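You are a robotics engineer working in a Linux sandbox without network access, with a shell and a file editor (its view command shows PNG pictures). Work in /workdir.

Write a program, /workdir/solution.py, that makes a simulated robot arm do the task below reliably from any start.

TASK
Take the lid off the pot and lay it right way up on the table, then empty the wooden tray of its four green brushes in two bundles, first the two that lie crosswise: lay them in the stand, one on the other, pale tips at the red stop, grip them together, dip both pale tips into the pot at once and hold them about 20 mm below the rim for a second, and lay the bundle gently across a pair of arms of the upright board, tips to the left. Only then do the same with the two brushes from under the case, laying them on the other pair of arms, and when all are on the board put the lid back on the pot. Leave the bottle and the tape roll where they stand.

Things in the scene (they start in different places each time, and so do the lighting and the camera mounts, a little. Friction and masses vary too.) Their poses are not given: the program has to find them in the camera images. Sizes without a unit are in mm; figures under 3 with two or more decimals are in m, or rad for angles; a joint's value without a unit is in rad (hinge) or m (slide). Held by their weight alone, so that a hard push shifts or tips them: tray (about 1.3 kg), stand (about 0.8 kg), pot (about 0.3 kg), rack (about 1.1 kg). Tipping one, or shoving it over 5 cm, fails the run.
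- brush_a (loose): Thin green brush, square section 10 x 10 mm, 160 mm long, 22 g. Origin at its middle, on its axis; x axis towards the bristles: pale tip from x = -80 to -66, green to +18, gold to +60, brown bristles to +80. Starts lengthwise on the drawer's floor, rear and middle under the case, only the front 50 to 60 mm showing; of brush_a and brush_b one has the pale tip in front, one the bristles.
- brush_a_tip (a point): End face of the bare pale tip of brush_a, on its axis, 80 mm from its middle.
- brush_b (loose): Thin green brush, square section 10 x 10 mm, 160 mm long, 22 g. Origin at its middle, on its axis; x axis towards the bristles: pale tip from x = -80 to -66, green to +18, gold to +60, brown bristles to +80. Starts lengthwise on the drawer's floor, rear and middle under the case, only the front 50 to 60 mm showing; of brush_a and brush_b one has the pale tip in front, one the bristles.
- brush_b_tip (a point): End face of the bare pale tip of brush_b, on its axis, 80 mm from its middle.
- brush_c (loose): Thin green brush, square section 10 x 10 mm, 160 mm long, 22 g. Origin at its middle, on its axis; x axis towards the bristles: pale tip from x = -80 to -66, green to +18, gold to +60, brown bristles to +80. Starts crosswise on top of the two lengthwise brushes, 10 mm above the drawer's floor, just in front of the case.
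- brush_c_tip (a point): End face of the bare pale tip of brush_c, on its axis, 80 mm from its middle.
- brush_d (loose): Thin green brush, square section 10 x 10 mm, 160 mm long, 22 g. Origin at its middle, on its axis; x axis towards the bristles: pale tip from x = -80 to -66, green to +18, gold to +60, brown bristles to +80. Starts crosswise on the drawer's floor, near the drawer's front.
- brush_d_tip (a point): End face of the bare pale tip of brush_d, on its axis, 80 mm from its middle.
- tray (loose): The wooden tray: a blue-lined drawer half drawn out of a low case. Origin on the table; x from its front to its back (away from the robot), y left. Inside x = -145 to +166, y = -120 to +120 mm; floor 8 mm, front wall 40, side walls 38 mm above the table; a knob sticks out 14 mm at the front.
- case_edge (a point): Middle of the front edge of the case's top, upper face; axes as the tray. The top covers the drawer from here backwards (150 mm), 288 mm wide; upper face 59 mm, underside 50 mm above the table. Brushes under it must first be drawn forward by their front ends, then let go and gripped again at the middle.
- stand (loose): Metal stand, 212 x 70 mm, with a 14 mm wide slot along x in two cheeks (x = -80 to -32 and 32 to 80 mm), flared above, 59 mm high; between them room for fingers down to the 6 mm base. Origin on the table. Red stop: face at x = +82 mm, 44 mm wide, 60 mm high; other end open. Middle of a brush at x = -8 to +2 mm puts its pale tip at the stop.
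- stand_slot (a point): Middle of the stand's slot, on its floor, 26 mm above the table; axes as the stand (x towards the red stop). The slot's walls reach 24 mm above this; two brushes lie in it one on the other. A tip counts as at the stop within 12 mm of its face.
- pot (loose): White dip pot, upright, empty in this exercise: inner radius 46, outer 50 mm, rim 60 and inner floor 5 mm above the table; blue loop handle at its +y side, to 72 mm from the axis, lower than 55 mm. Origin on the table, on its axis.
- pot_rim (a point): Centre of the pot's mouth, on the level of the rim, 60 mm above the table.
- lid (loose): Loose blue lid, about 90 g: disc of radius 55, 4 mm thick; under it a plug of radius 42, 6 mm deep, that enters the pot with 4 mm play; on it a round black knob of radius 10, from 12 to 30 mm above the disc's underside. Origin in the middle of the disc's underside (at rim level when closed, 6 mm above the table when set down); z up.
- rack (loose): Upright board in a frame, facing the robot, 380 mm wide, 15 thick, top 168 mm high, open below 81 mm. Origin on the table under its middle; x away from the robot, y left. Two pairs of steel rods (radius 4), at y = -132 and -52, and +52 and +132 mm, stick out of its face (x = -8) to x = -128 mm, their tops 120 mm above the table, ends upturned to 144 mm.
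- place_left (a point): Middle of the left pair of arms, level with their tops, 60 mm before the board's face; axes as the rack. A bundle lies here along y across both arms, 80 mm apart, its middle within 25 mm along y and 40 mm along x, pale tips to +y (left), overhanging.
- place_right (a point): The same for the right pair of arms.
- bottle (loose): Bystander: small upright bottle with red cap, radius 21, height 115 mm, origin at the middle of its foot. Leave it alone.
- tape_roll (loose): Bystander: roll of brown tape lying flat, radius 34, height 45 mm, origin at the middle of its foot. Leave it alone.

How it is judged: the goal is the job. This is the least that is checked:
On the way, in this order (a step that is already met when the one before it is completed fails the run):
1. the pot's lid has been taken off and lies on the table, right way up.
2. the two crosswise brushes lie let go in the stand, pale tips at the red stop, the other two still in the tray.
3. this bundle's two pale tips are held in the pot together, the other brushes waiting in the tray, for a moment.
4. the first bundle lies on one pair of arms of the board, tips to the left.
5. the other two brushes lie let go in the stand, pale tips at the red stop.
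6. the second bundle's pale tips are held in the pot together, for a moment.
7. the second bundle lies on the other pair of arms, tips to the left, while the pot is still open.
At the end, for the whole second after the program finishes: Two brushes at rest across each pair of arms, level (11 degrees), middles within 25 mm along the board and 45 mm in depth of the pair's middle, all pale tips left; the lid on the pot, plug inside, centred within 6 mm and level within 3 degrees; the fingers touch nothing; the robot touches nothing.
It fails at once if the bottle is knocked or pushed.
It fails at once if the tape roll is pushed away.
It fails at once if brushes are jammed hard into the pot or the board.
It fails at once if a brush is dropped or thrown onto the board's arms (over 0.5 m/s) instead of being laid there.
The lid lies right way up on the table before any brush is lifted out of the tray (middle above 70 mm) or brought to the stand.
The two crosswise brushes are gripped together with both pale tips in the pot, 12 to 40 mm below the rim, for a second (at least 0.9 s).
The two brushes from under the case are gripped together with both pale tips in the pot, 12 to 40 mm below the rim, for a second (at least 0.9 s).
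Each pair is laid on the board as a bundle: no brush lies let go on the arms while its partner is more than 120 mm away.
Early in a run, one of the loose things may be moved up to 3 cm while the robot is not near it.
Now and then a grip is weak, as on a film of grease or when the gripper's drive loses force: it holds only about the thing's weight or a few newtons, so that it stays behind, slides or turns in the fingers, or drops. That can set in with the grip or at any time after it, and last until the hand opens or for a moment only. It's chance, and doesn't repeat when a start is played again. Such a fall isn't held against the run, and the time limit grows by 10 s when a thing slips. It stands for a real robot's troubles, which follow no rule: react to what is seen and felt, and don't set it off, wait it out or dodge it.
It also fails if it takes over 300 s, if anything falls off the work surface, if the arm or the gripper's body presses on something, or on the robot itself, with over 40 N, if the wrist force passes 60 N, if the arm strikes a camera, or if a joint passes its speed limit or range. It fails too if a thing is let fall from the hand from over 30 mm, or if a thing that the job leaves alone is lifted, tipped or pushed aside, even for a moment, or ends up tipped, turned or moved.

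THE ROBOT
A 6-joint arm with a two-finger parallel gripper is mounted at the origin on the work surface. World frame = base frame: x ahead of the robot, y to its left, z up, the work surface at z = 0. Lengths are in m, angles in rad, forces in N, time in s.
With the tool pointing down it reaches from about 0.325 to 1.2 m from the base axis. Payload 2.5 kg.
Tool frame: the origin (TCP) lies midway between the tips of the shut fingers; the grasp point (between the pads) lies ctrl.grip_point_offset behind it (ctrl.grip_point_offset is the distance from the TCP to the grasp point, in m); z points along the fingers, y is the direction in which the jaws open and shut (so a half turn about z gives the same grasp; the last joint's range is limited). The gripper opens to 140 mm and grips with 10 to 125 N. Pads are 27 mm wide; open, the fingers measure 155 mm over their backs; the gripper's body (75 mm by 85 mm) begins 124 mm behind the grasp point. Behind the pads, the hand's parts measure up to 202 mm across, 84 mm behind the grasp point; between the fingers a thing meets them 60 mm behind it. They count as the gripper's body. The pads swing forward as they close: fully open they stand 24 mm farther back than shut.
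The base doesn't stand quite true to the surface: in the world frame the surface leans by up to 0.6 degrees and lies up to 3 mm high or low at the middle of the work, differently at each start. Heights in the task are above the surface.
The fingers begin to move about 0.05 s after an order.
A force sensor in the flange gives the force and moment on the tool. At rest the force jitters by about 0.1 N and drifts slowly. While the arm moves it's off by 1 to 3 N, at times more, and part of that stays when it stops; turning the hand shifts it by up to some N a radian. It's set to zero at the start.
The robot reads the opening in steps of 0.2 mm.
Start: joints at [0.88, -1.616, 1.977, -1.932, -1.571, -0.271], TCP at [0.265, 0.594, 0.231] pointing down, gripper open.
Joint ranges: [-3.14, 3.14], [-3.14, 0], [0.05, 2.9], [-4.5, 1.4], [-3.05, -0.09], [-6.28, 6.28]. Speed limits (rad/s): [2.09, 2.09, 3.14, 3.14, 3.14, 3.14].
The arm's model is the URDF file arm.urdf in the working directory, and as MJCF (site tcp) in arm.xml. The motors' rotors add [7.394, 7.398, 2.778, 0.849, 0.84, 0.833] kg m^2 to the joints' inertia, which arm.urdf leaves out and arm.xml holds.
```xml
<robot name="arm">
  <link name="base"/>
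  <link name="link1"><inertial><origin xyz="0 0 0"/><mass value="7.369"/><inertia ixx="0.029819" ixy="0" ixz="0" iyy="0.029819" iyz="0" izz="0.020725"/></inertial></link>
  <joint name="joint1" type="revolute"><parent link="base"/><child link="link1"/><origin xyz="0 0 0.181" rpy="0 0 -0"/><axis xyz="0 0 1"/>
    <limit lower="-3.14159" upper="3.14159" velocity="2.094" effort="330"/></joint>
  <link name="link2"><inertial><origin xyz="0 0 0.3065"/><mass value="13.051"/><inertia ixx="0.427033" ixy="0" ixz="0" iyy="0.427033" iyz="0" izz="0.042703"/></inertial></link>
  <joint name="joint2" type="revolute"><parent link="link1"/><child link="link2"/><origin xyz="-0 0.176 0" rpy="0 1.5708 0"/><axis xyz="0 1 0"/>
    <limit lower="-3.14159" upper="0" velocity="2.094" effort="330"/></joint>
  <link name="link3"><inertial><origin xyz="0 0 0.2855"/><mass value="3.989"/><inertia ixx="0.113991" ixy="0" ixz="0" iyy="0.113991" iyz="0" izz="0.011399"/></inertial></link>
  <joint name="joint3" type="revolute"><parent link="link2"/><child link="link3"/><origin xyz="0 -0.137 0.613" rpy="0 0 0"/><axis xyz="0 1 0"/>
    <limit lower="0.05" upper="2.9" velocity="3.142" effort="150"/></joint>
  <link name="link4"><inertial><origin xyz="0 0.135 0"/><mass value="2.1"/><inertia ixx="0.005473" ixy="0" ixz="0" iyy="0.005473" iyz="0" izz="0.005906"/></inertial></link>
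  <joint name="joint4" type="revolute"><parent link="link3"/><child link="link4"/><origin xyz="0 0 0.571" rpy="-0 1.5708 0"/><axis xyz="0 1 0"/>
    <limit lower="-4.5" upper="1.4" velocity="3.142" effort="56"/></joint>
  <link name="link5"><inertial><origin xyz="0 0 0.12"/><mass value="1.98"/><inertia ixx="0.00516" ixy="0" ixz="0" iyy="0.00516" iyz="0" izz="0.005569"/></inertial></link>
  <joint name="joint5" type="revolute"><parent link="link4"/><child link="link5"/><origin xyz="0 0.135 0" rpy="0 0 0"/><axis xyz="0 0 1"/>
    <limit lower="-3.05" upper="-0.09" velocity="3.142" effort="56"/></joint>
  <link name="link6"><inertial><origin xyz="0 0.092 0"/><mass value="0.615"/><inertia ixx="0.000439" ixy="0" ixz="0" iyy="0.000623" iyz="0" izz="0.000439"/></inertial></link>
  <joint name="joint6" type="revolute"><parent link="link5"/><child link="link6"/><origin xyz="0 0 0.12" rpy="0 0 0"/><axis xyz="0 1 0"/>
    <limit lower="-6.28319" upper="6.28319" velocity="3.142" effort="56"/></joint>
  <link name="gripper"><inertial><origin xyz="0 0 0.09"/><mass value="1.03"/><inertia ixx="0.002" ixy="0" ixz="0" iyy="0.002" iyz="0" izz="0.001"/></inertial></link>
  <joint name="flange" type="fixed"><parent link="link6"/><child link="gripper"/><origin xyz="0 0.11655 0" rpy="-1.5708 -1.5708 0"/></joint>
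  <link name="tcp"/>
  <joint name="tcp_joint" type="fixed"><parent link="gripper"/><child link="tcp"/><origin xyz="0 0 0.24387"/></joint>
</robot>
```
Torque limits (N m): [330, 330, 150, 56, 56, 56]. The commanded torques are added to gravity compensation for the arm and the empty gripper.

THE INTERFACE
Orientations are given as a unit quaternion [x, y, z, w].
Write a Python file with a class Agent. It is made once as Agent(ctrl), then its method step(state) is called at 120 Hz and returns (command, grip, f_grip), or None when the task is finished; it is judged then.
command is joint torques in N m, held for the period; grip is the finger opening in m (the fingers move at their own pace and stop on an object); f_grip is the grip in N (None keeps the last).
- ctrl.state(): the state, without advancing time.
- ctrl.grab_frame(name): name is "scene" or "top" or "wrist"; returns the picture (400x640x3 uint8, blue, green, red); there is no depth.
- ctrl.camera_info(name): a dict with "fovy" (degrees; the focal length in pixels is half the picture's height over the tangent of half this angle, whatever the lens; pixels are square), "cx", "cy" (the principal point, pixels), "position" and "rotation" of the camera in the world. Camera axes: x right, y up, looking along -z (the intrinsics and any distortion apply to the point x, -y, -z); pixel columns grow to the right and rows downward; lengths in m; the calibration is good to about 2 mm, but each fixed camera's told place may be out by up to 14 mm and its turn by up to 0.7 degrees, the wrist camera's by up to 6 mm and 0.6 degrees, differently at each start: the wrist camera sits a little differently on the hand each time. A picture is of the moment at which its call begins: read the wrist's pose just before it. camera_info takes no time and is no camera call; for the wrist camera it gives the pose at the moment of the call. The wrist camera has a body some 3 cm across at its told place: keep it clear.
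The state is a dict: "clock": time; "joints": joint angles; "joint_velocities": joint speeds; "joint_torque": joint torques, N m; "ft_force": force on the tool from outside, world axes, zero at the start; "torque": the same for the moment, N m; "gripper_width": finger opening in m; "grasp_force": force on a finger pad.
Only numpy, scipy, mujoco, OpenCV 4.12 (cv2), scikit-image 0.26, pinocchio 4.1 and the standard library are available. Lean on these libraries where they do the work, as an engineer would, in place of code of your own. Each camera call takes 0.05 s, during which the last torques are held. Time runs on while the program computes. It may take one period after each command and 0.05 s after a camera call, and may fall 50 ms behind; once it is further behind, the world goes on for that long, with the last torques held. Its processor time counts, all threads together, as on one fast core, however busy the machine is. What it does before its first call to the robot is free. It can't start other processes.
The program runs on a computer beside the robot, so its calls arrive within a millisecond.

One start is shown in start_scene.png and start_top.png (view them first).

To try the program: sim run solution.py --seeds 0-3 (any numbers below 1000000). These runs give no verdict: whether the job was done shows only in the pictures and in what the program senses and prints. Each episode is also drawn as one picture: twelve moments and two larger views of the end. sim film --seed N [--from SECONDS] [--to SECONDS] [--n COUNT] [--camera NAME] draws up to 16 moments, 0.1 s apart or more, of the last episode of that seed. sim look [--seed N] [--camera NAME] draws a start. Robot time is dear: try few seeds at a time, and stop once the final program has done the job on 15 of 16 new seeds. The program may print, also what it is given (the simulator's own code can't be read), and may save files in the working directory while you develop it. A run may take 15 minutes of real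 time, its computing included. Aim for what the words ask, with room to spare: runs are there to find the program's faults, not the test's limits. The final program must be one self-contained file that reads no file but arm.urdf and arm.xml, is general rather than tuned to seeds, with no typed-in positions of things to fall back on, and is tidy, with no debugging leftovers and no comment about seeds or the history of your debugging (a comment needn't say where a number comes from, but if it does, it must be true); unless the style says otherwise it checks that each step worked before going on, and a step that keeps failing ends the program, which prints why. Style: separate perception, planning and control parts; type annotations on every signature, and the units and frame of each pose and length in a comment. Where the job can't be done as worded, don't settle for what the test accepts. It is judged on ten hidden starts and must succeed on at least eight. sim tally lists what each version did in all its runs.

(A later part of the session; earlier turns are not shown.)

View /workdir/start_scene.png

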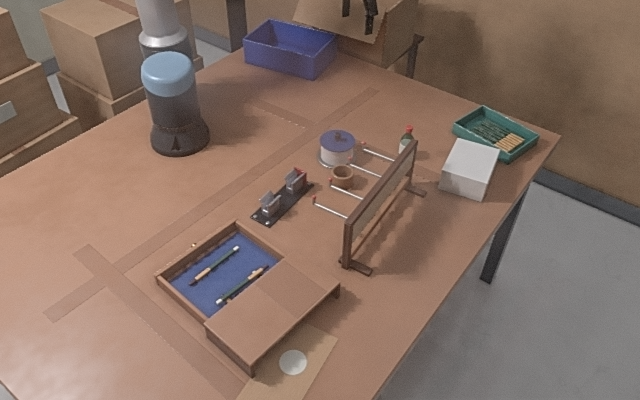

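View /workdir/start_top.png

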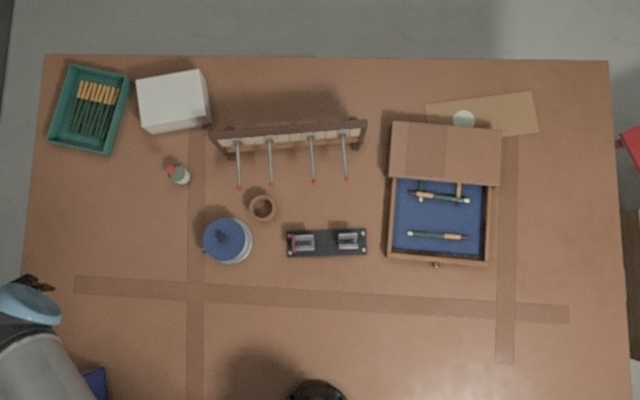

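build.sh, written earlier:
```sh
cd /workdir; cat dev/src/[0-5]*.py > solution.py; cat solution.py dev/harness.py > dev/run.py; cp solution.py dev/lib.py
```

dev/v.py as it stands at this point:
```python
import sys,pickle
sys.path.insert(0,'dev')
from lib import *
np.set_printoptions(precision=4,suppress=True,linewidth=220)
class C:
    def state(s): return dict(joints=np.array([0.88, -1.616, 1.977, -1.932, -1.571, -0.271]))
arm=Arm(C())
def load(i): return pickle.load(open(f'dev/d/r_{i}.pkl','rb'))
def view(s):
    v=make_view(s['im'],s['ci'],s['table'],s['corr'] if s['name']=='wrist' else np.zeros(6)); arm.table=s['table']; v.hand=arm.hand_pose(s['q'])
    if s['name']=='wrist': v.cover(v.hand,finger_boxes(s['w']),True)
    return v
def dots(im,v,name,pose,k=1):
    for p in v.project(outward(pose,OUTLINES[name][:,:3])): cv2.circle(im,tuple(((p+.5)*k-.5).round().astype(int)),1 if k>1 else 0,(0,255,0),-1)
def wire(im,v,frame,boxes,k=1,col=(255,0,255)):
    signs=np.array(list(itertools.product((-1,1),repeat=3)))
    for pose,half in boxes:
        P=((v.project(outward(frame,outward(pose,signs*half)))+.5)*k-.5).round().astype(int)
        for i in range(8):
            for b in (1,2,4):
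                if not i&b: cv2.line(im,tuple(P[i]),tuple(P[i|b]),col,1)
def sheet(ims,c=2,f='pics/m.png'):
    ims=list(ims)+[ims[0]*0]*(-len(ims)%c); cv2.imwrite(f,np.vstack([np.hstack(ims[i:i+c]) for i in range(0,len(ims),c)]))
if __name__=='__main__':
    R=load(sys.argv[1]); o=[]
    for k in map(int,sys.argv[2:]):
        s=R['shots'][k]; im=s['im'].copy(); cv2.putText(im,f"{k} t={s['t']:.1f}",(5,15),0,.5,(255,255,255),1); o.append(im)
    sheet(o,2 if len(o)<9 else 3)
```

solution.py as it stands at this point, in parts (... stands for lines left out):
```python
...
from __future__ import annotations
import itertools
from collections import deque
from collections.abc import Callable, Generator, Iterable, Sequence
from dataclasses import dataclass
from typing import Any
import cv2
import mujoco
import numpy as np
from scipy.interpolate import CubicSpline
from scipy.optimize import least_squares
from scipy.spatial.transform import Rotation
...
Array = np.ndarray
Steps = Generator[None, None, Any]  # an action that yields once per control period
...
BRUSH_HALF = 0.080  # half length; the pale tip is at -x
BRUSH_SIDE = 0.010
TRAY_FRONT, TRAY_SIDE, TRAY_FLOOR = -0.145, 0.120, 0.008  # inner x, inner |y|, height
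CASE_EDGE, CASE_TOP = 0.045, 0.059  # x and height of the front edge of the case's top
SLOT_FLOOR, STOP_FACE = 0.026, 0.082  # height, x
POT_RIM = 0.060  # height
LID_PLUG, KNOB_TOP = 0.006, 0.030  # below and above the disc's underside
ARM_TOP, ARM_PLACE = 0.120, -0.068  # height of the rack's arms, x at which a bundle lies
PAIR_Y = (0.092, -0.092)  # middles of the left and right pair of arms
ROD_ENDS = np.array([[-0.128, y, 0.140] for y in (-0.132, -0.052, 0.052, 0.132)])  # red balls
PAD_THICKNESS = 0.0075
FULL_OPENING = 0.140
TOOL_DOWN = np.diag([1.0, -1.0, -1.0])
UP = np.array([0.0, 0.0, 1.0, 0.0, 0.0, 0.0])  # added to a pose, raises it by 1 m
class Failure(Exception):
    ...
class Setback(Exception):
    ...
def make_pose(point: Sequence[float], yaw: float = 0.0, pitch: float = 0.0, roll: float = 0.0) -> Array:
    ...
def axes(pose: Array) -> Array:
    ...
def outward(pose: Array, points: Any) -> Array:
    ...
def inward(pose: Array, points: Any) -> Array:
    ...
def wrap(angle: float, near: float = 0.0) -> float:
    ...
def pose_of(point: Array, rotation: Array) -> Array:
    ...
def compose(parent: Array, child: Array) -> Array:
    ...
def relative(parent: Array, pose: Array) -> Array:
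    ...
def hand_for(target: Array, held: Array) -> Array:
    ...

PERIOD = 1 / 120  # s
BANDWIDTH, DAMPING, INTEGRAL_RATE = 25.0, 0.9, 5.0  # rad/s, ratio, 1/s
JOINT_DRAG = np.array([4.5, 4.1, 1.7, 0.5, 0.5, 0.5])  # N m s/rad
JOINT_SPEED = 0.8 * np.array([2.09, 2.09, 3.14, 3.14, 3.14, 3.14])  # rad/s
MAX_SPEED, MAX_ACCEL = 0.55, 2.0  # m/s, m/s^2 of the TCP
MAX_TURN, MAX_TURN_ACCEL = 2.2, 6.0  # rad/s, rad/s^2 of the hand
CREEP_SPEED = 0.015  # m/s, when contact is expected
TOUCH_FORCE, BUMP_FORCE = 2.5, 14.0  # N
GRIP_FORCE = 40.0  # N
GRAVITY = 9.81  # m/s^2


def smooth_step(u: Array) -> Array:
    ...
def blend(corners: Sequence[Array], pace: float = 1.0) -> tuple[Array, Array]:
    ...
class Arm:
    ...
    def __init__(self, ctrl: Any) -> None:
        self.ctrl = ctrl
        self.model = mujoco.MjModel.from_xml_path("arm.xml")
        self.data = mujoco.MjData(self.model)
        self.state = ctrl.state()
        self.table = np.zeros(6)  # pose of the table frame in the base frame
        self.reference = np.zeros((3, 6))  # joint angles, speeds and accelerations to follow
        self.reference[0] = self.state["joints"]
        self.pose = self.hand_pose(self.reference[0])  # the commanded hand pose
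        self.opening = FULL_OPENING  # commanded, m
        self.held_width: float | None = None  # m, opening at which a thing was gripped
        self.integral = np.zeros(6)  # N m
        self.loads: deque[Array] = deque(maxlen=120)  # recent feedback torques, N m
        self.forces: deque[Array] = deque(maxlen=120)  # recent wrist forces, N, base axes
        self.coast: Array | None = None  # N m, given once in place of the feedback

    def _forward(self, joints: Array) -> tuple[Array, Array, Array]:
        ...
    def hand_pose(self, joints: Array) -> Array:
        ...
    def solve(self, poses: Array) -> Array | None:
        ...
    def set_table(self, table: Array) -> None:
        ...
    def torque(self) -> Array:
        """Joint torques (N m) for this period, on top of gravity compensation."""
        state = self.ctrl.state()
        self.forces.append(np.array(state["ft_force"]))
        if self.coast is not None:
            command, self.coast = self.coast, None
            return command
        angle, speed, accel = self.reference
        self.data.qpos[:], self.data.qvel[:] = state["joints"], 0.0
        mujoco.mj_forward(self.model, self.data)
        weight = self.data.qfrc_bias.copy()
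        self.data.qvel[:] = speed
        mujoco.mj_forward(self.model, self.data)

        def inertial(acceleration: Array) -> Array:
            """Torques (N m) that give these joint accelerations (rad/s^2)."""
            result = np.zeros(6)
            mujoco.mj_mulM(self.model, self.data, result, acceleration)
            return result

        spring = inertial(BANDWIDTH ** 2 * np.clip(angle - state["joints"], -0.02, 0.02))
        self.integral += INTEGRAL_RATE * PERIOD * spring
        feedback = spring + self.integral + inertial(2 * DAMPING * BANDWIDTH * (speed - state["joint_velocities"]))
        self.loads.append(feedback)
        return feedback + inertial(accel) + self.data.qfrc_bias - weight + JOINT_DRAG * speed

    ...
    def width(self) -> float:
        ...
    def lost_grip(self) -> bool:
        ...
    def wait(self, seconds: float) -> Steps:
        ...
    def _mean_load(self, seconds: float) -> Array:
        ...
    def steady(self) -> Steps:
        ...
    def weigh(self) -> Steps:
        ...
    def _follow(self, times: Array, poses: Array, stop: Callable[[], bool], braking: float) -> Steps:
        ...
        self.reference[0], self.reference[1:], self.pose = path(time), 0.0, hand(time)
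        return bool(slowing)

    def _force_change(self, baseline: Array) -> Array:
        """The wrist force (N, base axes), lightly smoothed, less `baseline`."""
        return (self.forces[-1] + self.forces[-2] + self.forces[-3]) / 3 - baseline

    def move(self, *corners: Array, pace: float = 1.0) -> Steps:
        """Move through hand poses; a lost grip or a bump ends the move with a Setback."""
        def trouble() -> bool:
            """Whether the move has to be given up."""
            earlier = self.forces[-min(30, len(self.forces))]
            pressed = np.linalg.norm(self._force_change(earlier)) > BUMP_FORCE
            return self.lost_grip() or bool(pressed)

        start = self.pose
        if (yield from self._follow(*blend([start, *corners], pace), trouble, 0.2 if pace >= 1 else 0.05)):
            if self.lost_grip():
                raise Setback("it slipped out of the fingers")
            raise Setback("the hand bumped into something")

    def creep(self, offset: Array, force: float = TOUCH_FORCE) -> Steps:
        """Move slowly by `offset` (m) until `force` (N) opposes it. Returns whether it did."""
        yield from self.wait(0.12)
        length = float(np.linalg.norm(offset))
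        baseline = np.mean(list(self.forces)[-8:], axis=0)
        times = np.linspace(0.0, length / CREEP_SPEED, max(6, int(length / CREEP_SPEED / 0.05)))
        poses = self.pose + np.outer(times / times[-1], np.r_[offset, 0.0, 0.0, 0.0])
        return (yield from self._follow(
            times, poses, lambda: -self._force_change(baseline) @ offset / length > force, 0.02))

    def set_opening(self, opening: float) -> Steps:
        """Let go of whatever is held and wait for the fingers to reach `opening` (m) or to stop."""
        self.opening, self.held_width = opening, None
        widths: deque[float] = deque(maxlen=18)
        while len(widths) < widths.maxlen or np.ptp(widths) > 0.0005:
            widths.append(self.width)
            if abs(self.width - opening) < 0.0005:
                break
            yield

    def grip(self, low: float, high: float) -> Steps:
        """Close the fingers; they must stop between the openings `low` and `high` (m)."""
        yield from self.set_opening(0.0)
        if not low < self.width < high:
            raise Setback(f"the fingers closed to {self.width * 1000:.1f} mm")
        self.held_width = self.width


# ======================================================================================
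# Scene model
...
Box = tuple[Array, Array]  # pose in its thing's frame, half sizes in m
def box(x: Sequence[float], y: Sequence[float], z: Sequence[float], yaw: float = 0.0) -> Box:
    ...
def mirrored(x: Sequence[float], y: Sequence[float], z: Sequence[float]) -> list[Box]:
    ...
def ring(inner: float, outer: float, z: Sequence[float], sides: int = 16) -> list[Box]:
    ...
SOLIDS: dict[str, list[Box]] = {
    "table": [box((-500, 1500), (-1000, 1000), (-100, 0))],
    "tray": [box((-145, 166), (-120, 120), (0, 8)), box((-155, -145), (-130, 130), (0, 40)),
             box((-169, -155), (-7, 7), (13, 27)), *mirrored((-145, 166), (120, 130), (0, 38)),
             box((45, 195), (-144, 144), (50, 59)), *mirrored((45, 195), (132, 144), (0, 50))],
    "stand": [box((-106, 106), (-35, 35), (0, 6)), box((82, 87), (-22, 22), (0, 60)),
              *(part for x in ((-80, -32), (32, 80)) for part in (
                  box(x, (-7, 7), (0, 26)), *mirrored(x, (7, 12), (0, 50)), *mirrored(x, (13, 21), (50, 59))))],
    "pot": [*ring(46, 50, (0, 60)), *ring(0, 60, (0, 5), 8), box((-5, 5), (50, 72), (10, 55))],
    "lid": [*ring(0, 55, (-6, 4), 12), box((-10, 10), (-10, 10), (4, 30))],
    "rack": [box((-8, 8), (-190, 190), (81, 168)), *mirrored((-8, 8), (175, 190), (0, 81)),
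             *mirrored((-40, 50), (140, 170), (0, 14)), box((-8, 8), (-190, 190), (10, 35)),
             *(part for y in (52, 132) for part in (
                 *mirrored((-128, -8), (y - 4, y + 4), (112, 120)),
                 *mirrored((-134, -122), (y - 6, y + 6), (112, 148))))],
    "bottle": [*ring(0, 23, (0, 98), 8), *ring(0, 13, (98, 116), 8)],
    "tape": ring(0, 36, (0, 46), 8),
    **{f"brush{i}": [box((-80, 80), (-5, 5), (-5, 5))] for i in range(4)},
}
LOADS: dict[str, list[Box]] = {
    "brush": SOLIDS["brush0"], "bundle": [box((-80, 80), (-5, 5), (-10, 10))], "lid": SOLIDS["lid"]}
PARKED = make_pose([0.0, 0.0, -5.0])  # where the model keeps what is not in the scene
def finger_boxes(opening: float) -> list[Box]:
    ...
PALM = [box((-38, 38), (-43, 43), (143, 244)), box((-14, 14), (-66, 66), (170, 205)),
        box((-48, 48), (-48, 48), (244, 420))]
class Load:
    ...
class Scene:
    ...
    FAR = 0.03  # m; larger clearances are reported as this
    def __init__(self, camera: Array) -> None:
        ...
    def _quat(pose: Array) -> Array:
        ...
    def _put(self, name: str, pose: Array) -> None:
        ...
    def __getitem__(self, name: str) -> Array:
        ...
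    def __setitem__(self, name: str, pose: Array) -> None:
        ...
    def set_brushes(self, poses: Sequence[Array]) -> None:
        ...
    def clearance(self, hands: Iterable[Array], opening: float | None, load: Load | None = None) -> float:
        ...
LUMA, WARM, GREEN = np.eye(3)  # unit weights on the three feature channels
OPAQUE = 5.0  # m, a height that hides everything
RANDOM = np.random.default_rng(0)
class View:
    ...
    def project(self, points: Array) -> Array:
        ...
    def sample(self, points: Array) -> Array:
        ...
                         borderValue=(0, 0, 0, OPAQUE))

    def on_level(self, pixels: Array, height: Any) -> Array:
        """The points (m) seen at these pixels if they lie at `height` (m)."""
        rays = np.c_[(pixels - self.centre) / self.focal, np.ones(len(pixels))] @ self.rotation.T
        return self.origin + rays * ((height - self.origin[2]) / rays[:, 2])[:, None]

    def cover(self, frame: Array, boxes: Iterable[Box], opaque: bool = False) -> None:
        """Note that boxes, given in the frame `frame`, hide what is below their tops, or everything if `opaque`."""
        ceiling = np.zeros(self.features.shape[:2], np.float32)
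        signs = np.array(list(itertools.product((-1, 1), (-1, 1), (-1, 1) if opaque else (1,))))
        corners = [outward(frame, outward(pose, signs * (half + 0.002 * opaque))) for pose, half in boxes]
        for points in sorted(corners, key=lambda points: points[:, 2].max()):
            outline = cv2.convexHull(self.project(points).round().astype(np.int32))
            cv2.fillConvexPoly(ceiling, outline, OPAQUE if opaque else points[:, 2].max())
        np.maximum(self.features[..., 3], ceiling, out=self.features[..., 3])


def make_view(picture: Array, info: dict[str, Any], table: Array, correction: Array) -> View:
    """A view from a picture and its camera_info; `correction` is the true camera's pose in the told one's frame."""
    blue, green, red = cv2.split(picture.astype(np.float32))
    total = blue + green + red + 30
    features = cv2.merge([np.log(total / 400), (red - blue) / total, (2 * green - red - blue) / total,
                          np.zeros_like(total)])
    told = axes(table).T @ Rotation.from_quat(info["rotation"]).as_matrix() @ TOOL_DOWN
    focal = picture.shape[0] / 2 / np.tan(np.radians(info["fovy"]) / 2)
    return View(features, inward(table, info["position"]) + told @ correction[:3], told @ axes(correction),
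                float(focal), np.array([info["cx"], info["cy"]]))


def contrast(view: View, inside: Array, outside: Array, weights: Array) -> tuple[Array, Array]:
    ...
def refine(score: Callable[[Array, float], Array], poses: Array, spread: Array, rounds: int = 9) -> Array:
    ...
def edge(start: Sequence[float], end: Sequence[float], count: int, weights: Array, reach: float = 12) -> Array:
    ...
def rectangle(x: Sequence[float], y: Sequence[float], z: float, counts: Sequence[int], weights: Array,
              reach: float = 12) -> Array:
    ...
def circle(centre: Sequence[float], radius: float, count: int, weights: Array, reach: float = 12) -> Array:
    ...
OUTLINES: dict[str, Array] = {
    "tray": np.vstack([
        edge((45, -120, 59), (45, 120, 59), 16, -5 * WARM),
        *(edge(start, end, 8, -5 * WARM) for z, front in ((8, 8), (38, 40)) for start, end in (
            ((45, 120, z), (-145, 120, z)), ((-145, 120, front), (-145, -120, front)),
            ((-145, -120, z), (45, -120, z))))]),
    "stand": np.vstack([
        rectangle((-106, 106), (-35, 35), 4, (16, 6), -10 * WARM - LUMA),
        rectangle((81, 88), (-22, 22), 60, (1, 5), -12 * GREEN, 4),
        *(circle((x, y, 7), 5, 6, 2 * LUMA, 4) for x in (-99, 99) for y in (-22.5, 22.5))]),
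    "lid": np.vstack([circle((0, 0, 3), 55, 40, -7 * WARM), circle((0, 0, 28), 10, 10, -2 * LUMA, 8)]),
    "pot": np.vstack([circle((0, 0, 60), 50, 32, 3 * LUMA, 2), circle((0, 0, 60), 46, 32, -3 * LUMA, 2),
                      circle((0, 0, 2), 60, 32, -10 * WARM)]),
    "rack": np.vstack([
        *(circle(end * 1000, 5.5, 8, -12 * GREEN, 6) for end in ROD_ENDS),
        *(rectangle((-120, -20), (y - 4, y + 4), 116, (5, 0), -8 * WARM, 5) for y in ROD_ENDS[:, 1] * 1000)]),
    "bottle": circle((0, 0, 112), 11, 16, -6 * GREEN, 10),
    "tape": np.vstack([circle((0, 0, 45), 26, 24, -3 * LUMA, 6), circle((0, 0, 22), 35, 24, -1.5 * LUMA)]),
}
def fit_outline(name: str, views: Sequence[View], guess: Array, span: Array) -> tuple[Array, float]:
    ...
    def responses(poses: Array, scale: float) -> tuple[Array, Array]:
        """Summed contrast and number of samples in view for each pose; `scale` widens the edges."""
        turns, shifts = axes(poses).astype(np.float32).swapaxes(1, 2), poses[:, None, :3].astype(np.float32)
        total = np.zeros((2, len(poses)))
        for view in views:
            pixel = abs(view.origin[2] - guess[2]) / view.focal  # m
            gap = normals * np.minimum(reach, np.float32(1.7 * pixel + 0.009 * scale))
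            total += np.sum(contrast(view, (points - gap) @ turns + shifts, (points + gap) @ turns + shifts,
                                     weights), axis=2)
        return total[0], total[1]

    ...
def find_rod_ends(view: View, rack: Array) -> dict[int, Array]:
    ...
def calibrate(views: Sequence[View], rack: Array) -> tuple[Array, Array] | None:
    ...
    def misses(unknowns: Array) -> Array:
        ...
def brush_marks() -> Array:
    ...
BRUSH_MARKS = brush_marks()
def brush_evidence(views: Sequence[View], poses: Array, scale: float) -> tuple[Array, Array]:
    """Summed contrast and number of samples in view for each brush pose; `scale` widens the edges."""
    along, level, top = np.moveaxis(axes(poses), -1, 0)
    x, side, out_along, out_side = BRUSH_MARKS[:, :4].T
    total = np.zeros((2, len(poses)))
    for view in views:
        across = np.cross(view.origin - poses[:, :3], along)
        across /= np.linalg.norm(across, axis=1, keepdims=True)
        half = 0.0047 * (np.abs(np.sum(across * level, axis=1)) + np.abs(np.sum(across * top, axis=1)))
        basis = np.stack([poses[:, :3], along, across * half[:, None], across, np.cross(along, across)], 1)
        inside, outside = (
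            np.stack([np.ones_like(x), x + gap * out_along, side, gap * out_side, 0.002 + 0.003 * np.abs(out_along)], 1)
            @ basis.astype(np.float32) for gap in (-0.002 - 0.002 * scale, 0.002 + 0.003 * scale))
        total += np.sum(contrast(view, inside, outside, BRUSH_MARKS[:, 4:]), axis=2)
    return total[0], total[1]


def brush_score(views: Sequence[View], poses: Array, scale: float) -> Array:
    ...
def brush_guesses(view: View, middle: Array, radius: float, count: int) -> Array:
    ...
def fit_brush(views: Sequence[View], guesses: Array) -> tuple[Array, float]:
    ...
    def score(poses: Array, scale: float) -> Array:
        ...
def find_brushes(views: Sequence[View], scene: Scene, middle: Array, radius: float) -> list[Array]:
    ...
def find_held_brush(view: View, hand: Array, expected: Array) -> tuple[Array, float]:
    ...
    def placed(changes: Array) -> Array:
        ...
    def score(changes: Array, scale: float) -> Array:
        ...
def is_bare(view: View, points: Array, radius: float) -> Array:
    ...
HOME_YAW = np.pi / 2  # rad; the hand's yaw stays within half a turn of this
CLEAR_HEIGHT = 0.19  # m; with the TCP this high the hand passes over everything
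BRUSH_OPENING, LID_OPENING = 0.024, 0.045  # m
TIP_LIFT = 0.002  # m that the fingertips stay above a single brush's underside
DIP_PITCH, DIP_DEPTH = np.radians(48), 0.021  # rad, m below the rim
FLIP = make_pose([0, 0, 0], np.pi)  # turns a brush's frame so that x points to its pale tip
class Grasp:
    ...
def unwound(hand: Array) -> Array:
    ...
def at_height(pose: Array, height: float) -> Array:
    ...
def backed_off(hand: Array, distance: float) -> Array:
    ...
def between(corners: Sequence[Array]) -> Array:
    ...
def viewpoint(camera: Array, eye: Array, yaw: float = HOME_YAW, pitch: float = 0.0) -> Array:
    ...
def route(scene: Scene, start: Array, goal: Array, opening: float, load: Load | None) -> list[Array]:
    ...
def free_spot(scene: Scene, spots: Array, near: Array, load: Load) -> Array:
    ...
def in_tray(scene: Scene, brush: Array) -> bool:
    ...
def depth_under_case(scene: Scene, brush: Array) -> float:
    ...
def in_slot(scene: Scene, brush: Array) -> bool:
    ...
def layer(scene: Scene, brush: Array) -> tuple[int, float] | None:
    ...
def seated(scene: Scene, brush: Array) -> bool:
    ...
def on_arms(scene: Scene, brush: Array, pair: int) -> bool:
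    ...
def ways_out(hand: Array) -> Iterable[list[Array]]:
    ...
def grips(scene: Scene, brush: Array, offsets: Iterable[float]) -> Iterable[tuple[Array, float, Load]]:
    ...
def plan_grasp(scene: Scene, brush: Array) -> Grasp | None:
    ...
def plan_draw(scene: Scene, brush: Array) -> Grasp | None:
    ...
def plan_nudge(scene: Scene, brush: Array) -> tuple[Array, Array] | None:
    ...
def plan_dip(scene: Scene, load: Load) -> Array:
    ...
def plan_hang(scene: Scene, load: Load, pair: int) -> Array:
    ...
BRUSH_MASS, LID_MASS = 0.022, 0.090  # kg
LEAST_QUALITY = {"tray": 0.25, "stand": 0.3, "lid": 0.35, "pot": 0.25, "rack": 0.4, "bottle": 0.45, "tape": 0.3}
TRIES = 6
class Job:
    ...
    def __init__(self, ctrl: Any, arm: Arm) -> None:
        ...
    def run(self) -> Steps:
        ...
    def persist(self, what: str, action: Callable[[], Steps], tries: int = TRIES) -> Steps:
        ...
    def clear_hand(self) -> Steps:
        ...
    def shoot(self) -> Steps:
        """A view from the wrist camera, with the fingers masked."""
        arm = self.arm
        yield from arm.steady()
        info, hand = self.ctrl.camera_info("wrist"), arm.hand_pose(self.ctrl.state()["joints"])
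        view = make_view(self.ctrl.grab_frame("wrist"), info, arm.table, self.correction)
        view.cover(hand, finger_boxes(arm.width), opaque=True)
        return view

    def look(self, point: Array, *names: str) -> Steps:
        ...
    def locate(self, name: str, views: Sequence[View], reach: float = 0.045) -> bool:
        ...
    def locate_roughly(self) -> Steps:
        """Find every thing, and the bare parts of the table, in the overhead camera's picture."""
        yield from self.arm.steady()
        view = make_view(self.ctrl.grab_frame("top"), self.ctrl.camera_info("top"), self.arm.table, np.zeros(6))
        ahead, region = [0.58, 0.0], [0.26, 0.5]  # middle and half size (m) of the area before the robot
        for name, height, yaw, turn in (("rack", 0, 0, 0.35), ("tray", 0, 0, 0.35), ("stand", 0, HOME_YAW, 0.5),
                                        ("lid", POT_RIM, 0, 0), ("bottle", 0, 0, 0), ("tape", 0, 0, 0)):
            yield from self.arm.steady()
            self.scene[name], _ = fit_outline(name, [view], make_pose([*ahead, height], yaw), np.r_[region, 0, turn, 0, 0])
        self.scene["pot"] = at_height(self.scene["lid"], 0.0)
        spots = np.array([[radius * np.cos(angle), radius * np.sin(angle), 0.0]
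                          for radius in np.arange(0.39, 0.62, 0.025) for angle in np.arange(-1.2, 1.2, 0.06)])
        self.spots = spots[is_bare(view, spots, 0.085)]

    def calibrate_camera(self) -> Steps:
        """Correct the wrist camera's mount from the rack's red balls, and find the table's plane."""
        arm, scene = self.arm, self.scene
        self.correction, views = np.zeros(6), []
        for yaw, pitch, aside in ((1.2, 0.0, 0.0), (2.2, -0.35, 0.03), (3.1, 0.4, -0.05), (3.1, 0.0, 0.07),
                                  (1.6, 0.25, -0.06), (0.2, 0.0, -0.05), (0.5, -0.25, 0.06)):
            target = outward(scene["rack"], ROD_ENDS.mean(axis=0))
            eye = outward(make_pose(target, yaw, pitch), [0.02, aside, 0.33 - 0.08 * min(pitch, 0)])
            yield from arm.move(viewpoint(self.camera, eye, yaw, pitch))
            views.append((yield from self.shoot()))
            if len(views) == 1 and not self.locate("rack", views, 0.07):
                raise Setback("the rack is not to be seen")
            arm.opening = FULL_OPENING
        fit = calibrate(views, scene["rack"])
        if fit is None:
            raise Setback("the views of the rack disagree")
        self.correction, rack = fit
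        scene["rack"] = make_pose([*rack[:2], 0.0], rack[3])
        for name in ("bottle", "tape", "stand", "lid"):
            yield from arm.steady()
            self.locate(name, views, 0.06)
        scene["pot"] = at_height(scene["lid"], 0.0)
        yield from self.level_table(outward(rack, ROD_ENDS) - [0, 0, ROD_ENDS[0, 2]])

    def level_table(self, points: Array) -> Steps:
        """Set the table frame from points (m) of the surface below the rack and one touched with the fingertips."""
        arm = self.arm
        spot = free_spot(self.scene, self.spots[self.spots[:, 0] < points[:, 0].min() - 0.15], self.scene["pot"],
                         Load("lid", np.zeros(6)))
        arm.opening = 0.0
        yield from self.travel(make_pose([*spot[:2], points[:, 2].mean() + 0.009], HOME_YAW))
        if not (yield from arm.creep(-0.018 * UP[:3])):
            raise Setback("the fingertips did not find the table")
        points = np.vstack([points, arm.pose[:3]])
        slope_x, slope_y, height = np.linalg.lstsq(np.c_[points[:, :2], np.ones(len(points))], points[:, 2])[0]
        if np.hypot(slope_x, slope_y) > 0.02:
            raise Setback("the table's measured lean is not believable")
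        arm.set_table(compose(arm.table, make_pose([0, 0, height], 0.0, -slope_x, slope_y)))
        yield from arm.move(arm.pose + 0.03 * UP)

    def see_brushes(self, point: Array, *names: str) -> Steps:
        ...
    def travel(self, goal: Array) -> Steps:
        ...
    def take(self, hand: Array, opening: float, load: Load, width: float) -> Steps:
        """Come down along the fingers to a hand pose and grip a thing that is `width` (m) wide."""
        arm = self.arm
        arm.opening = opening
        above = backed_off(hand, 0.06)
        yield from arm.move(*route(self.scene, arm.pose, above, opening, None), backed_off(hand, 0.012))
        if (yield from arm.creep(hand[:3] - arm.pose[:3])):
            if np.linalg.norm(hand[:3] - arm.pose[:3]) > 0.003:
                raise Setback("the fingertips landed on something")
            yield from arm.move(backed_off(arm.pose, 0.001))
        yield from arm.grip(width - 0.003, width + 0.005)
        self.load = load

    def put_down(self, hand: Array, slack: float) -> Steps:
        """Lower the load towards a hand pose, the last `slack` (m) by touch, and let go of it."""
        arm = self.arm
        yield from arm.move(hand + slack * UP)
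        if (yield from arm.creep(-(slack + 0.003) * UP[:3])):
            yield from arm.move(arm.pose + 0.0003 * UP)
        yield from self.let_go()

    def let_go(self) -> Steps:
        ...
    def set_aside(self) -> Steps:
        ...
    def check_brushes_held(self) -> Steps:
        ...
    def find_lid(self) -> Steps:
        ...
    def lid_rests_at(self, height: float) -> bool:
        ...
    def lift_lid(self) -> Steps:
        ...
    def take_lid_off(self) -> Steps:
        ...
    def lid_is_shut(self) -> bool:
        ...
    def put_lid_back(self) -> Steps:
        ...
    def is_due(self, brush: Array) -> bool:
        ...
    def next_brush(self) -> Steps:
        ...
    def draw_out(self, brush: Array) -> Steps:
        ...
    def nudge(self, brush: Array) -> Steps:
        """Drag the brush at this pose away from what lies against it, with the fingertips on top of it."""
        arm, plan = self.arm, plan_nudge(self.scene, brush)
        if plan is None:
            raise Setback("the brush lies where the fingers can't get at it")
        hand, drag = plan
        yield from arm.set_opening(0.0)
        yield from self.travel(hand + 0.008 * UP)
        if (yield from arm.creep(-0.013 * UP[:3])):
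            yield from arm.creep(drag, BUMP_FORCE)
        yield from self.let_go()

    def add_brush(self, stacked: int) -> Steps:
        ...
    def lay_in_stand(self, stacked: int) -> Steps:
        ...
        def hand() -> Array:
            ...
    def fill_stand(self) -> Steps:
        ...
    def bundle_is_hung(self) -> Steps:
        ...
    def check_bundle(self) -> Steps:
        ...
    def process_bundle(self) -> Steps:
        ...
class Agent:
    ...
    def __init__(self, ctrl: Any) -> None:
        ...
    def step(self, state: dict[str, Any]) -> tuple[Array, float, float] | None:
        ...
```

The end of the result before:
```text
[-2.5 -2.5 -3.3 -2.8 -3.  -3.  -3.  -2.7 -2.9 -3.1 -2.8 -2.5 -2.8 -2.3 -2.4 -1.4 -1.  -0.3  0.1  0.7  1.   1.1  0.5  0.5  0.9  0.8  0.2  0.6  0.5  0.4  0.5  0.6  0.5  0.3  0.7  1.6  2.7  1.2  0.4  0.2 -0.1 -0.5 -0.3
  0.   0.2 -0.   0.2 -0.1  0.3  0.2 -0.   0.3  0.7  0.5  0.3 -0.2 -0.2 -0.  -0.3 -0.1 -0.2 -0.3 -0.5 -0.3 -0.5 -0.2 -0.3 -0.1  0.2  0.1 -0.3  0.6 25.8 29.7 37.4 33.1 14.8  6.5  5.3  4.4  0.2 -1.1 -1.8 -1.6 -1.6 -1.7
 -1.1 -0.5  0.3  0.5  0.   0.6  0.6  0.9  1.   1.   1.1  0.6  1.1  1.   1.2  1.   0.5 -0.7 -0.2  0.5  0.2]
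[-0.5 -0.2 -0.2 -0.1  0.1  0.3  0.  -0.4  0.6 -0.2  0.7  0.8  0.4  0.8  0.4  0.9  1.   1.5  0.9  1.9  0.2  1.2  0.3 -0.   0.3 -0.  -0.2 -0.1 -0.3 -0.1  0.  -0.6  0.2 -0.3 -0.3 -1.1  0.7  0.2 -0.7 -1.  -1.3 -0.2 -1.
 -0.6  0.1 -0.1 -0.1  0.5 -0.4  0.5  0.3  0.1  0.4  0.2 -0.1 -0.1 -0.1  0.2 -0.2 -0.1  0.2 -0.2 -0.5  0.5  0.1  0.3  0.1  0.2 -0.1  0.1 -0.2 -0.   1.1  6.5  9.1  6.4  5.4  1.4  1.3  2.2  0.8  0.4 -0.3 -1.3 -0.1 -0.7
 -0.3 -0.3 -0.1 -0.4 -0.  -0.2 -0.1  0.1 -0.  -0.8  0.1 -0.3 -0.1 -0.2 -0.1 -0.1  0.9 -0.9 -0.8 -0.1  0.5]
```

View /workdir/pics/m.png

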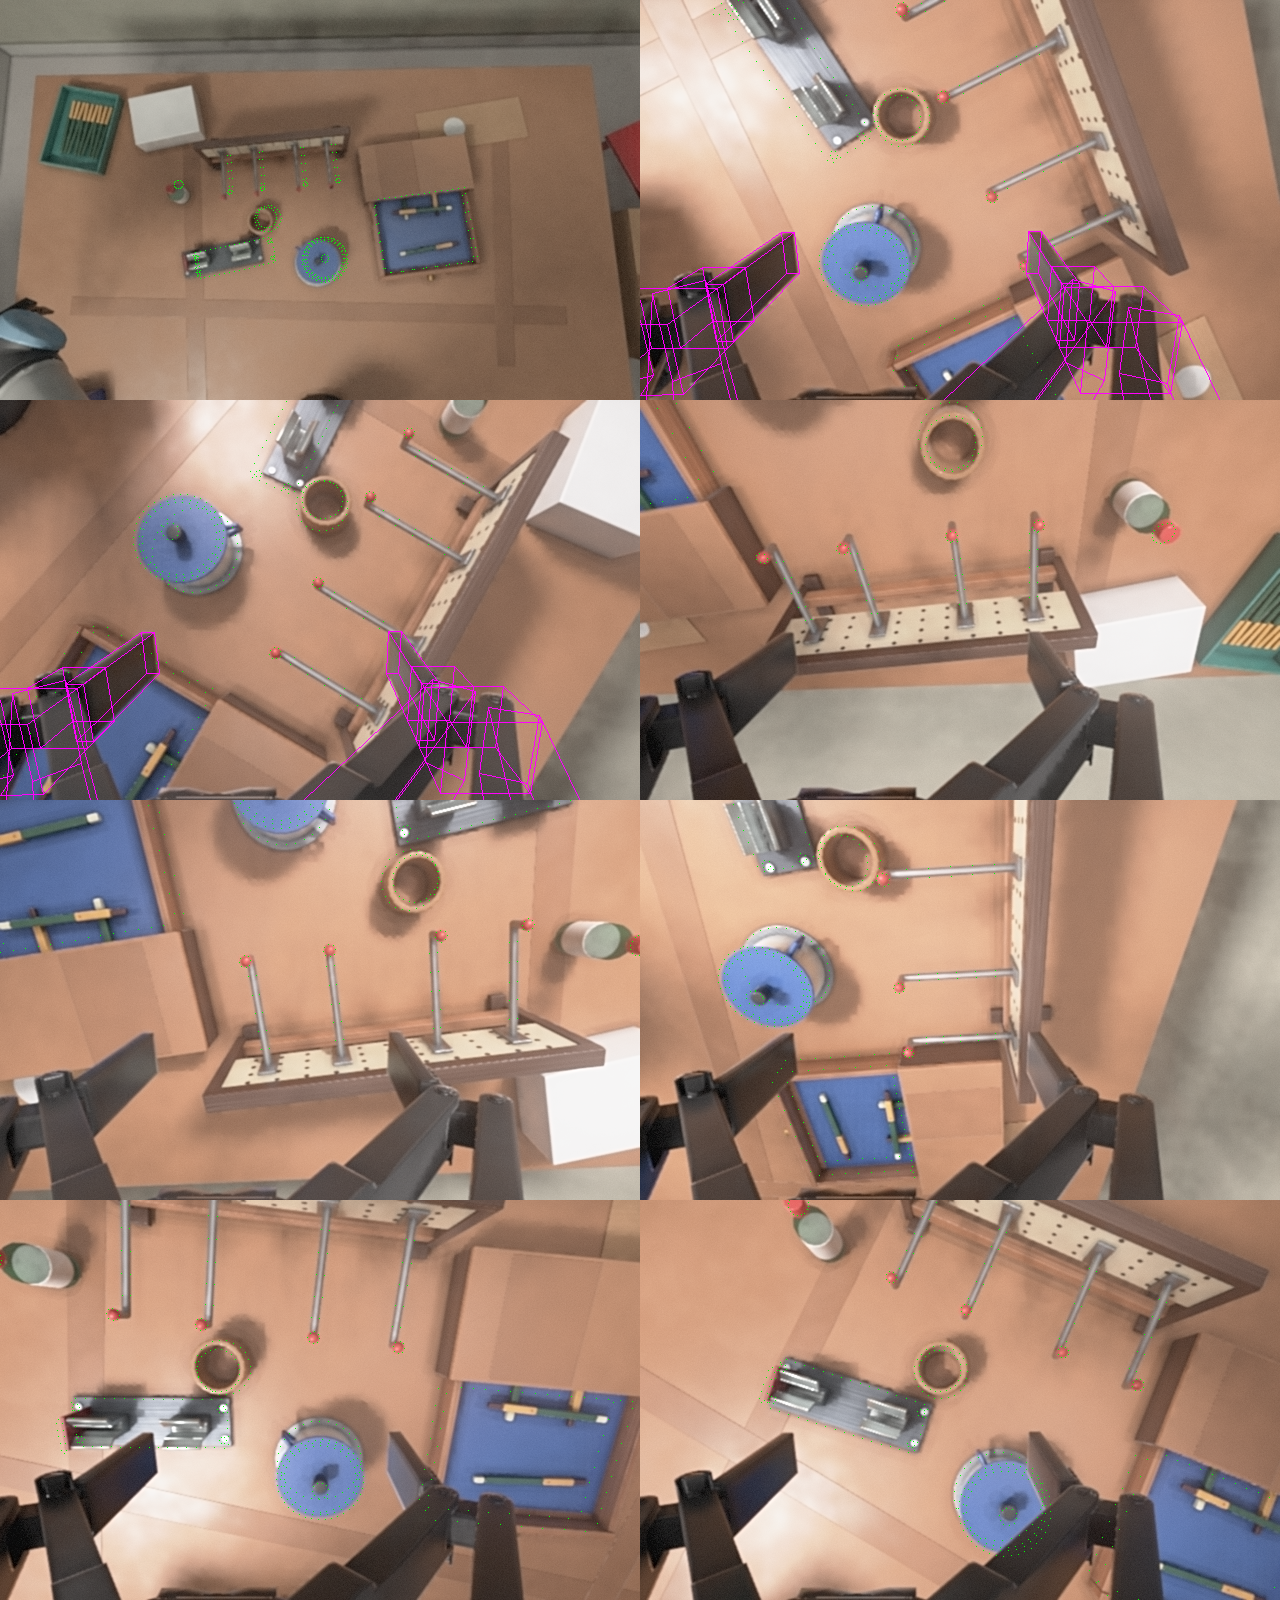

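```bash
cd /workdir; cat > dev/ed.py <<'EOF'
F=dict(h='0_head',c='1_control',s='2_scene',p='3_perception',l='4_planning',j='5_job')
def sub(f,a,b):
    f='/workdir/dev/src/%s.py'%F[f]; s=open(f).read(); assert s.count(a)==1,(f,a,s.count(a)); open(f,'w').write(s.replace(a,b))
def cut(f,a,b,new):
    f='/workdir/dev/src/%s.py'%F[f]; s=open(f).read(); i=s.index(a); j=s.index(b,i+1) if b else len(s); open(f,'w').write(s[:i]+new+s[j:])
EOF
python3 - <<'EOF'
import sys; sys.path.insert(0,'dev')
from ed import *
sub('h','y, 0.140]','y, 0.138]')
sub('c',"CREEP_SPEED = 0.015  # m/s, when contact is expected","CREEP_SPEED, TOUCH_SPEED = 0.015, 0.004  # m/s, where contact is possible and where it is expected")
sub('c',"        self.integral += INTEGRAL_RATE * PERIOD * spring\n","        if not self.touching:\n            self.integral += INTEGRAL_RATE * PERIOD * spring\n")
sub('c',"        self.loads: deque","        self.touching = False  # in contact the integral rests, so that the arm acts as a spring\n        self.loads: deque")
cut('c',"    def move(","    def set_opening",'''    def move(self, *corners: Array, pace: float = 1.0) -> Steps:
        """Move through hand poses; a lost grip or a bump ends the move with a Setback."""
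        earlier: deque[Array] = deque(maxlen=30)

        def trouble() -> bool:
            """Whether the move has to be given up."""
            earlier.append(self.forces[-1])
            return self.lost_grip() or bool(np.linalg.norm(self._force_change(earlier[0])) > BUMP_FORCE)

        self.touching = False
        if (yield from self._follow(*blend([self.pose, *corners], pace), trouble, 0.2 if pace >= 1 else 0.05)):
            raise Setback("it slipped out of the fingers" if self.lost_grip() else "the hand bumped into something")

    def creep(self, offset: Array, speed: float, force: float = TOUCH_FORCE) -> Steps:
        """Move by `offset` (m) at `speed` (m/s) until `force` (N) opposes it. Returns whether it did."""
        yield from self.wait(0.12)
        length = float(np.linalg.norm(offset))
        baseline = np.mean(list(self.forces)[-8:], axis=0)
        duration = length / speed + 0.1
        times = np.linspace(0.0, duration, max(8, int(duration / 0.05)))
        progress = np.cumsum(np.minimum(0.1, np.minimum(times, duration - times)))
        poses = self.pose + np.outer(progress / progress[-1], make_pose(offset))
        touched = yield from self._follow(
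            times, poses, lambda: -self._force_change(baseline) @ offset / length > force, 0.02)
        self.touching = self.touching or touched
        return touched

    def approach(self, goal: Array, beyond: float) -> Steps:
        """Feel the way to the point `goal` (m), ending very slowly up to `beyond` (m) past it.

        Returns whether something was touched.
        """
        way = goal - self.pose[:3]
        direction = way / np.linalg.norm(way)
        if np.linalg.norm(way) > 0.003 and (yield from self.creep(way - 0.002 * direction, CREEP_SPEED)):
            return True
        return (yield from self.creep(goal + beyond * direction - self.pose[:3], TOUCH_SPEED))

''')
sub('c','''        yield from self.set_opening(0.0)
        if not low''','''        self.touching = True
        yield from self.set_opening(0.0)
        if not low''')
sub('j','''points[:, 2].mean() + 0.009], HOME_YAW))
        if not (yield from arm.creep(-0.018 * UP[:3])):''','''points[:, 2].mean() + 0.006], HOME_YAW))
        if not (yield from arm.creep(-0.012 * UP[:3], TOUCH_SPEED)):''')
sub('j','''backed_off(hand, 0.012))
        if (yield from arm.creep(hand[:3] - arm.pose[:3])):''','''backed_off(hand, 0.010))
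        if (yield from arm.creep(hand[:3] - arm.pose[:3], CREEP_SPEED)):''')
sub('j','''        if (yield from arm.creep(-(slack + 0.003) * UP[:3])):
            yield from arm.move(arm.pose + 0.0003 * UP)
''','''        yield from arm.approach(hand[:3], 0.003)
''')
sub('j','''        if (yield from arm.creep(-0.013 * UP[:3])):
            yield from arm.creep(drag, BUMP_FORCE)''','''        if (yield from arm.approach(hand[:3], 0.005)):
            yield from arm.creep(drag - 0.0005 * UP[:3], CREEP_SPEED, BUMP_FORCE)''')
sub('j','''            if len(views) == 1 and not self.locate("rack", views, 0.07):
                raise Setback("the rack is not to be seen")
            arm.opening = FULL_OPENING
''','''            if len(views) == 1 and not self.locate("rack", views, 0.07):
                raise Setback("the rack is not to be seen")
''')
sub('j',"        self.correction, views = np.zeros(6), []\n","        self.correction, arm.opening, views = np.zeros(6), FULL_OPENING, []\n")
sub('j','''        for name in ("bottle", "tape", "stand", "lid"):
            yield from arm.steady()
            self.locate(name, views, 0.06)
''','''        for view in views:
            view.adjust(self.correction)
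        for name, reach in (("bottle", 0.07), ("tape", 0.25), ("stand", 0.07), ("lid", 0.07), ("tray", 0.07)):
            yield from arm.steady()
            self.locate(name, views, reach)
''')
sub('p','''    def cover(self''','''    def adjust(self, correction: Array) -> None:
        """Move the camera to the pose `correction`, given in its present frame."""
        self.origin, self.rotation = self.origin + self.rotation @ correction[:3], self.rotation @ axes(correction)

    def cover(self''')
sub('p','''table: Array, correction: Array) -> View:
    """A view from a picture and its camera_info; `correction` is the true camera's pose in the told one's frame."""''','''table: Array) -> View:
    """A view from a picture and its camera_info; `table` is the table frame's pose in the base frame."""''')
sub('p','''    return View(features, inward(table, info["position"]) + told @ correction[:3], told @ axes(correction),
                float(focal), np.array([info["cx"], info["cy"]]))''','''    return View(features, inward(table, info["position"]), told, float(focal), np.array([info["cx"], info["cy"]]))''')
sub('j','''info, arm.table, self.correction)
''','''info, arm.table)
        view.adjust(self.correction)
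''')
sub('j','self.arm.table, np.zeros(6))','self.arm.table)')
EOF
sed -i "s/v=make_view(s\['im'\],s\['ci'\],s\['table'\],s\['corr'\] if s\['name'\]=='wrist' else np.zeros(6));/v=make_view(s['im'],s['ci'],s['table']); v.adjust(s['corr']*(s['name']=='wrist'));/" dev/v.py
sh dev/build.sh; time sim run dev/run.py --seeds 1; cat dev/d/r_49834.txt
```

```text
seed 1: ran (70.16 s, 3.07 s of it while the program computed)
  peaks (forces smoothed over 0.04 s; joint_speed as a share of its limit): {'wrist_N': 8.15, 'joint_speed': 0.8}
  printed:
    26.1 s: trying to take the lid off: the lid does not lie flat on the table
    35.4 s: trying to take the lid off: the lid does not lie flat on the table
    44.5 s: trying to take the lid off: the lid does not lie flat on the table
    53.7 s: trying to take the lid off: the lid does not lie flat on the table
    58.3 s: trying to take the lid off: it slipped out of the fingers
    68.3 s: trying to take the lid off: the lid does not lie flat on the table
    giving up: could not take the lid off in 6 tries
    id 49834 table [ 0.      0.      0.0054  0.      0.0088 -0.0036]
seed 1 drawn, picture: /workdir/pics/film_8_1.png
1 run
0.27 [1] fit_outline rack [0.7111 0.1197 0.     0.0763 0.     0.    ] q=0.56 cpu 0.54
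0.88 [1] fit_outline tray [ 0.5393 -0.2605  0.      0.114   0.      0.    ] q=0.55 cpu 0.56
1.57 [1] fit_outline stand [0.4331 0.2691 0.     1.7561 0.     0.    ] q=0.63 cpu 0.69
2.38 [1] fit_outline lid [0.4155 0.0143 0.06   0.     0.     0.    ] q=0.75 cpu 0.04
2.49 [1] fit_outline bottle [0.5991 0.3771 0.     0.     0.     0.    ] q=0.75 cpu 0.02
2.60 [1] fit_outline tape [0.4626 0.1899 0.     0.     0.     0.    ] q=0.36 cpu 0.04
4.77 [2] fit_outline rack [0.7173 0.1052 0.     0.0868 0.     0.    ] q=0.84 cpu 0.02
11.63 [8] calibrate (array([ 0.004 , -0.0014,  0.0007,  0.0021,  0.0029,  0.0009]), array([ 0.7229,  0.1041, -0.0002,  0.0844,  0.    , -0.0028])) cpu 0.07
11.79 [8] fit_outline bottle [0.6076 0.355  0.     0.     0.     0.    ] q=0.58 cpu 0.02
11.90 [8] fit_outline tape [0.5363 0.1479 0.     0.     0.     0.    ] q=0.45 cpu 0.16
12.16 [8] fit_outline stand [0.4357 0.2334 0.     1.7537 0.     0.    ] q=0.44 cpu 0.15
12.40 [8] fit_outline lid [ 0.4265 -0.0011  0.06    0.      0.      0.    ] q=0.68 cpu 0.05
12.51 [8] fit_outline tray [ 0.549  -0.2777  0.      0.1181  0.      0.    ] q=0.47 cpu 0.12
12.51 [8] free_spot [0.2932 0.2572 0.    ] cpu 0.00
15.15 [8] creep True [0.2932 0.2572 0.0019 1.5708 0.     0.    ] w=0.0
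15.46 [8] >> take_lid_off
18.05 [10] fit_outline lid [ 0.4259 -0.0015  0.0596  0.      0.      0.    ] q=0.72 cpu 0.06
18.05 [10] fit_outline lid [ 0.4259 -0.0019  0.0616  0.      0.0629  0.0193] q=0.73 cpu 0.02
19.94 [10] creep False [ 0.4259 -0.0019  0.069   1.5708  0.      0.    ] w=45.0
20.27 [10] grip None [ 0.4259 -0.0019  0.069   1.5708  0.      0.    ] w=17.2
20.60 [10] >> set_aside
20.60 [10] free_spot [0.2932 0.2572 0.    ] cpu 0.08
23.77 [10] creep True [0.2932 0.2572 0.0217 1.5708 0.     0.    ] w=16.6
26.07 [12] fit_outline lid [0.2943 0.2578 0.0073 0.     0.     0.    ] q=0.76 cpu 0.06
26.07 [12] fit_outline lid [0.2945 0.2575 0.0064 0.     0.1595 0.0184] q=0.78 cpu 0.02
26.07 [12] !!! 26.1 s: trying to take the lid off: the lid does not lie flat on the table
26.07 [12] >> clear_hand
26.62 [12] >> take_lid_off
27.99 [14] fit_outline lid [0.2945 0.2578 0.0075 0.     0.     0.    ] q=0.77 cpu 0.06
27.99 [14] fit_outline lid [0.2946 0.2575 0.0055 0.     0.1018 0.034 ] q=0.79 cpu 0.02
30.02 [14] creep False [ 0.2955  0.2572  0.0144  1.5673 -0.0338  0.1019] w=45.0
30.34 [14] grip None [ 0.2955  0.2572  0.0144  1.5673 -0.0338  0.1019] w=17.9
30.68 [14] >> set_aside
30.68 [14] free_spot [0.2932 0.2572 0.    ] cpu 0.00
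33.08 [14] creep True [0.2932 0.2572 0.0172 1.5708 0.     0.    ] w=17.5
35.40 [16] fit_outline lid [0.2955 0.2576 0.0072 0.     0.     0.    ] q=0.76 cpu 0.08
35.40 [16] fit_outline lid [0.296  0.2575 0.0095 0.     0.1363 0.0388] q=0.78 cpu 0.02
35.40 [16] !!! 35.4 s: trying to take the lid off: the lid does not lie flat on the table
35.40 [16] >> clear_hand
35.97 [16] >> take_lid_off
37.34 [18] fit_outline lid [0.2958 0.2576 0.0076 0.     0.     0.    ] q=0.76 cpu 0.06
37.34 [18] fit_outline lid [0.2962 0.2575 0.0086 0.     0.144  0.0315] q=0.79 cpu 0.02
39.37 [18] creep False [ 0.2975  0.2572  0.0175  1.5663 -0.0312  0.1441] w=45.0
39.69 [18] grip None [ 0.2975  0.2572  0.0175  1.5663 -0.0312  0.1441] w=18.0
40.02 [18] >> set_aside
40.02 [18] free_spot [0.2932 0.2572 0.    ] cpu 0.00
42.17 [18] creep True [0.2932 0.2572 0.0216 1.5708 0.     0.    ] w=17.7
44.48 [20] fit_outline lid [0.2964 0.2574 0.0069 0.     0.     0.    ] q=0.76 cpu 0.06
44.48 [20] fit_outline lid [0.297  0.2571 0.0091 0.     0.173  0.0201] q=0.77 cpu 0.02
44.48 [20] !!! 44.5 s: trying to take the lid off: the lid does not lie flat on the table
44.48 [20] >> clear_hand
45.02 [20] >> take_lid_off
46.39 [22] fit_outline lid [0.2964 0.2574 0.0072 0.     0.     0.    ] q=0.76 cpu 0.06
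46.39 [22] fit_outline lid [ 0.2966  0.2566  0.0074  0.      0.1142 -0.0102] q=0.79 cpu 0.02
48.42 [22] creep False [0.2977 0.2567 0.0164 1.572  0.0101 0.1142] w=45.0
48.74 [22] grip None [0.2977 0.2567 0.0164 1.572  0.0101 0.1142] w=17.9
49.08 [22] >> set_aside
49.08 [22] free_spot [0.2932 0.2572 0.    ] cpu 0.00
51.35 [22] creep True [ 0.2932  0.2572  0.0191  1.5708 -0.      0.    ] w=17.5
53.66 [24] fit_outline lid [0.2956 0.2582 0.0074 0.     0.     0.    ] q=0.76 cpu 0.05
53.66 [24] fit_outline lid [0.2963 0.2574 0.009  0.     0.1522 0.0133] q=0.78 cpu 0.02
53.66 [24] !!! 53.7 s: trying to take the lid off: the lid does not lie flat on the table
53.66 [24] >> clear_hand
54.19 [24] >> take_lid_off
55.57 [26] fit_outline lid [0.2957 0.258  0.0075 0.     0.     0.    ] q=0.76 cpu 0.06
55.57 [26] fit_outline lid [ 0.2956  0.2572  0.0067  0.      0.0888 -0.0031] q=0.78 cpu 0.02
57.59 [26] creep False [0.2964 0.2572 0.0156 1.5711 0.0031 0.0888] w=45.0
57.92 [26] grip None [0.2964 0.2572 0.0156 1.5711 0.0031 0.0888] w=17.5
58.32 [26] !!! 58.3 s: trying to take the lid off: it slipped out of the fingers
58.32 [26] >> clear_hand
58.79 [26] >> take_lid_off
60.42 [28] fit_outline lid [0.2963 0.258  0.0079 0.     0.     0.    ] q=0.76 cpu 0.07
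60.42 [28] fit_outline lid [0.296  0.2576 0.0042 0.     0.125  0.0212] q=0.78 cpu 0.02
62.49 [28] creep False [ 0.2972  0.2574  0.0132  1.5682 -0.021   0.125 ] w=45.0
62.82 [28] grip None [ 0.2972  0.2574  0.0132  1.5682 -0.021   0.125 ] w=18.0
63.15 [28] >> set_aside
63.15 [28] free_spot [0.2932 0.2572 0.    ] cpu 0.00
65.68 [28] creep False [ 0.2932  0.2572  0.017   1.5708 -0.      0.    ] w=17.9
65.97 [28] creep True [ 0.2932  0.2572  0.0165  1.5708 -0.      0.    ] w=17.9
68.29 [30] fit_outline lid [0.2959 0.2576 0.0073 0.     0.     0.    ] q=0.76 cpu 0.08
68.29 [30] fit_outline lid [0.2959 0.2576 0.006  0.     0.0885 0.0143] q=0.79 cpu 0.03
68.29 [30] !!! 68.3 s: trying to take the lid off: the lid does not lie flat on the table
68.29 [30] >> clear_hand
68.86 [30] !!! giving up: could not take the lid off in 6 tries

real	1m23.743s
user	0m0.024s
sys	0m0.005s
```

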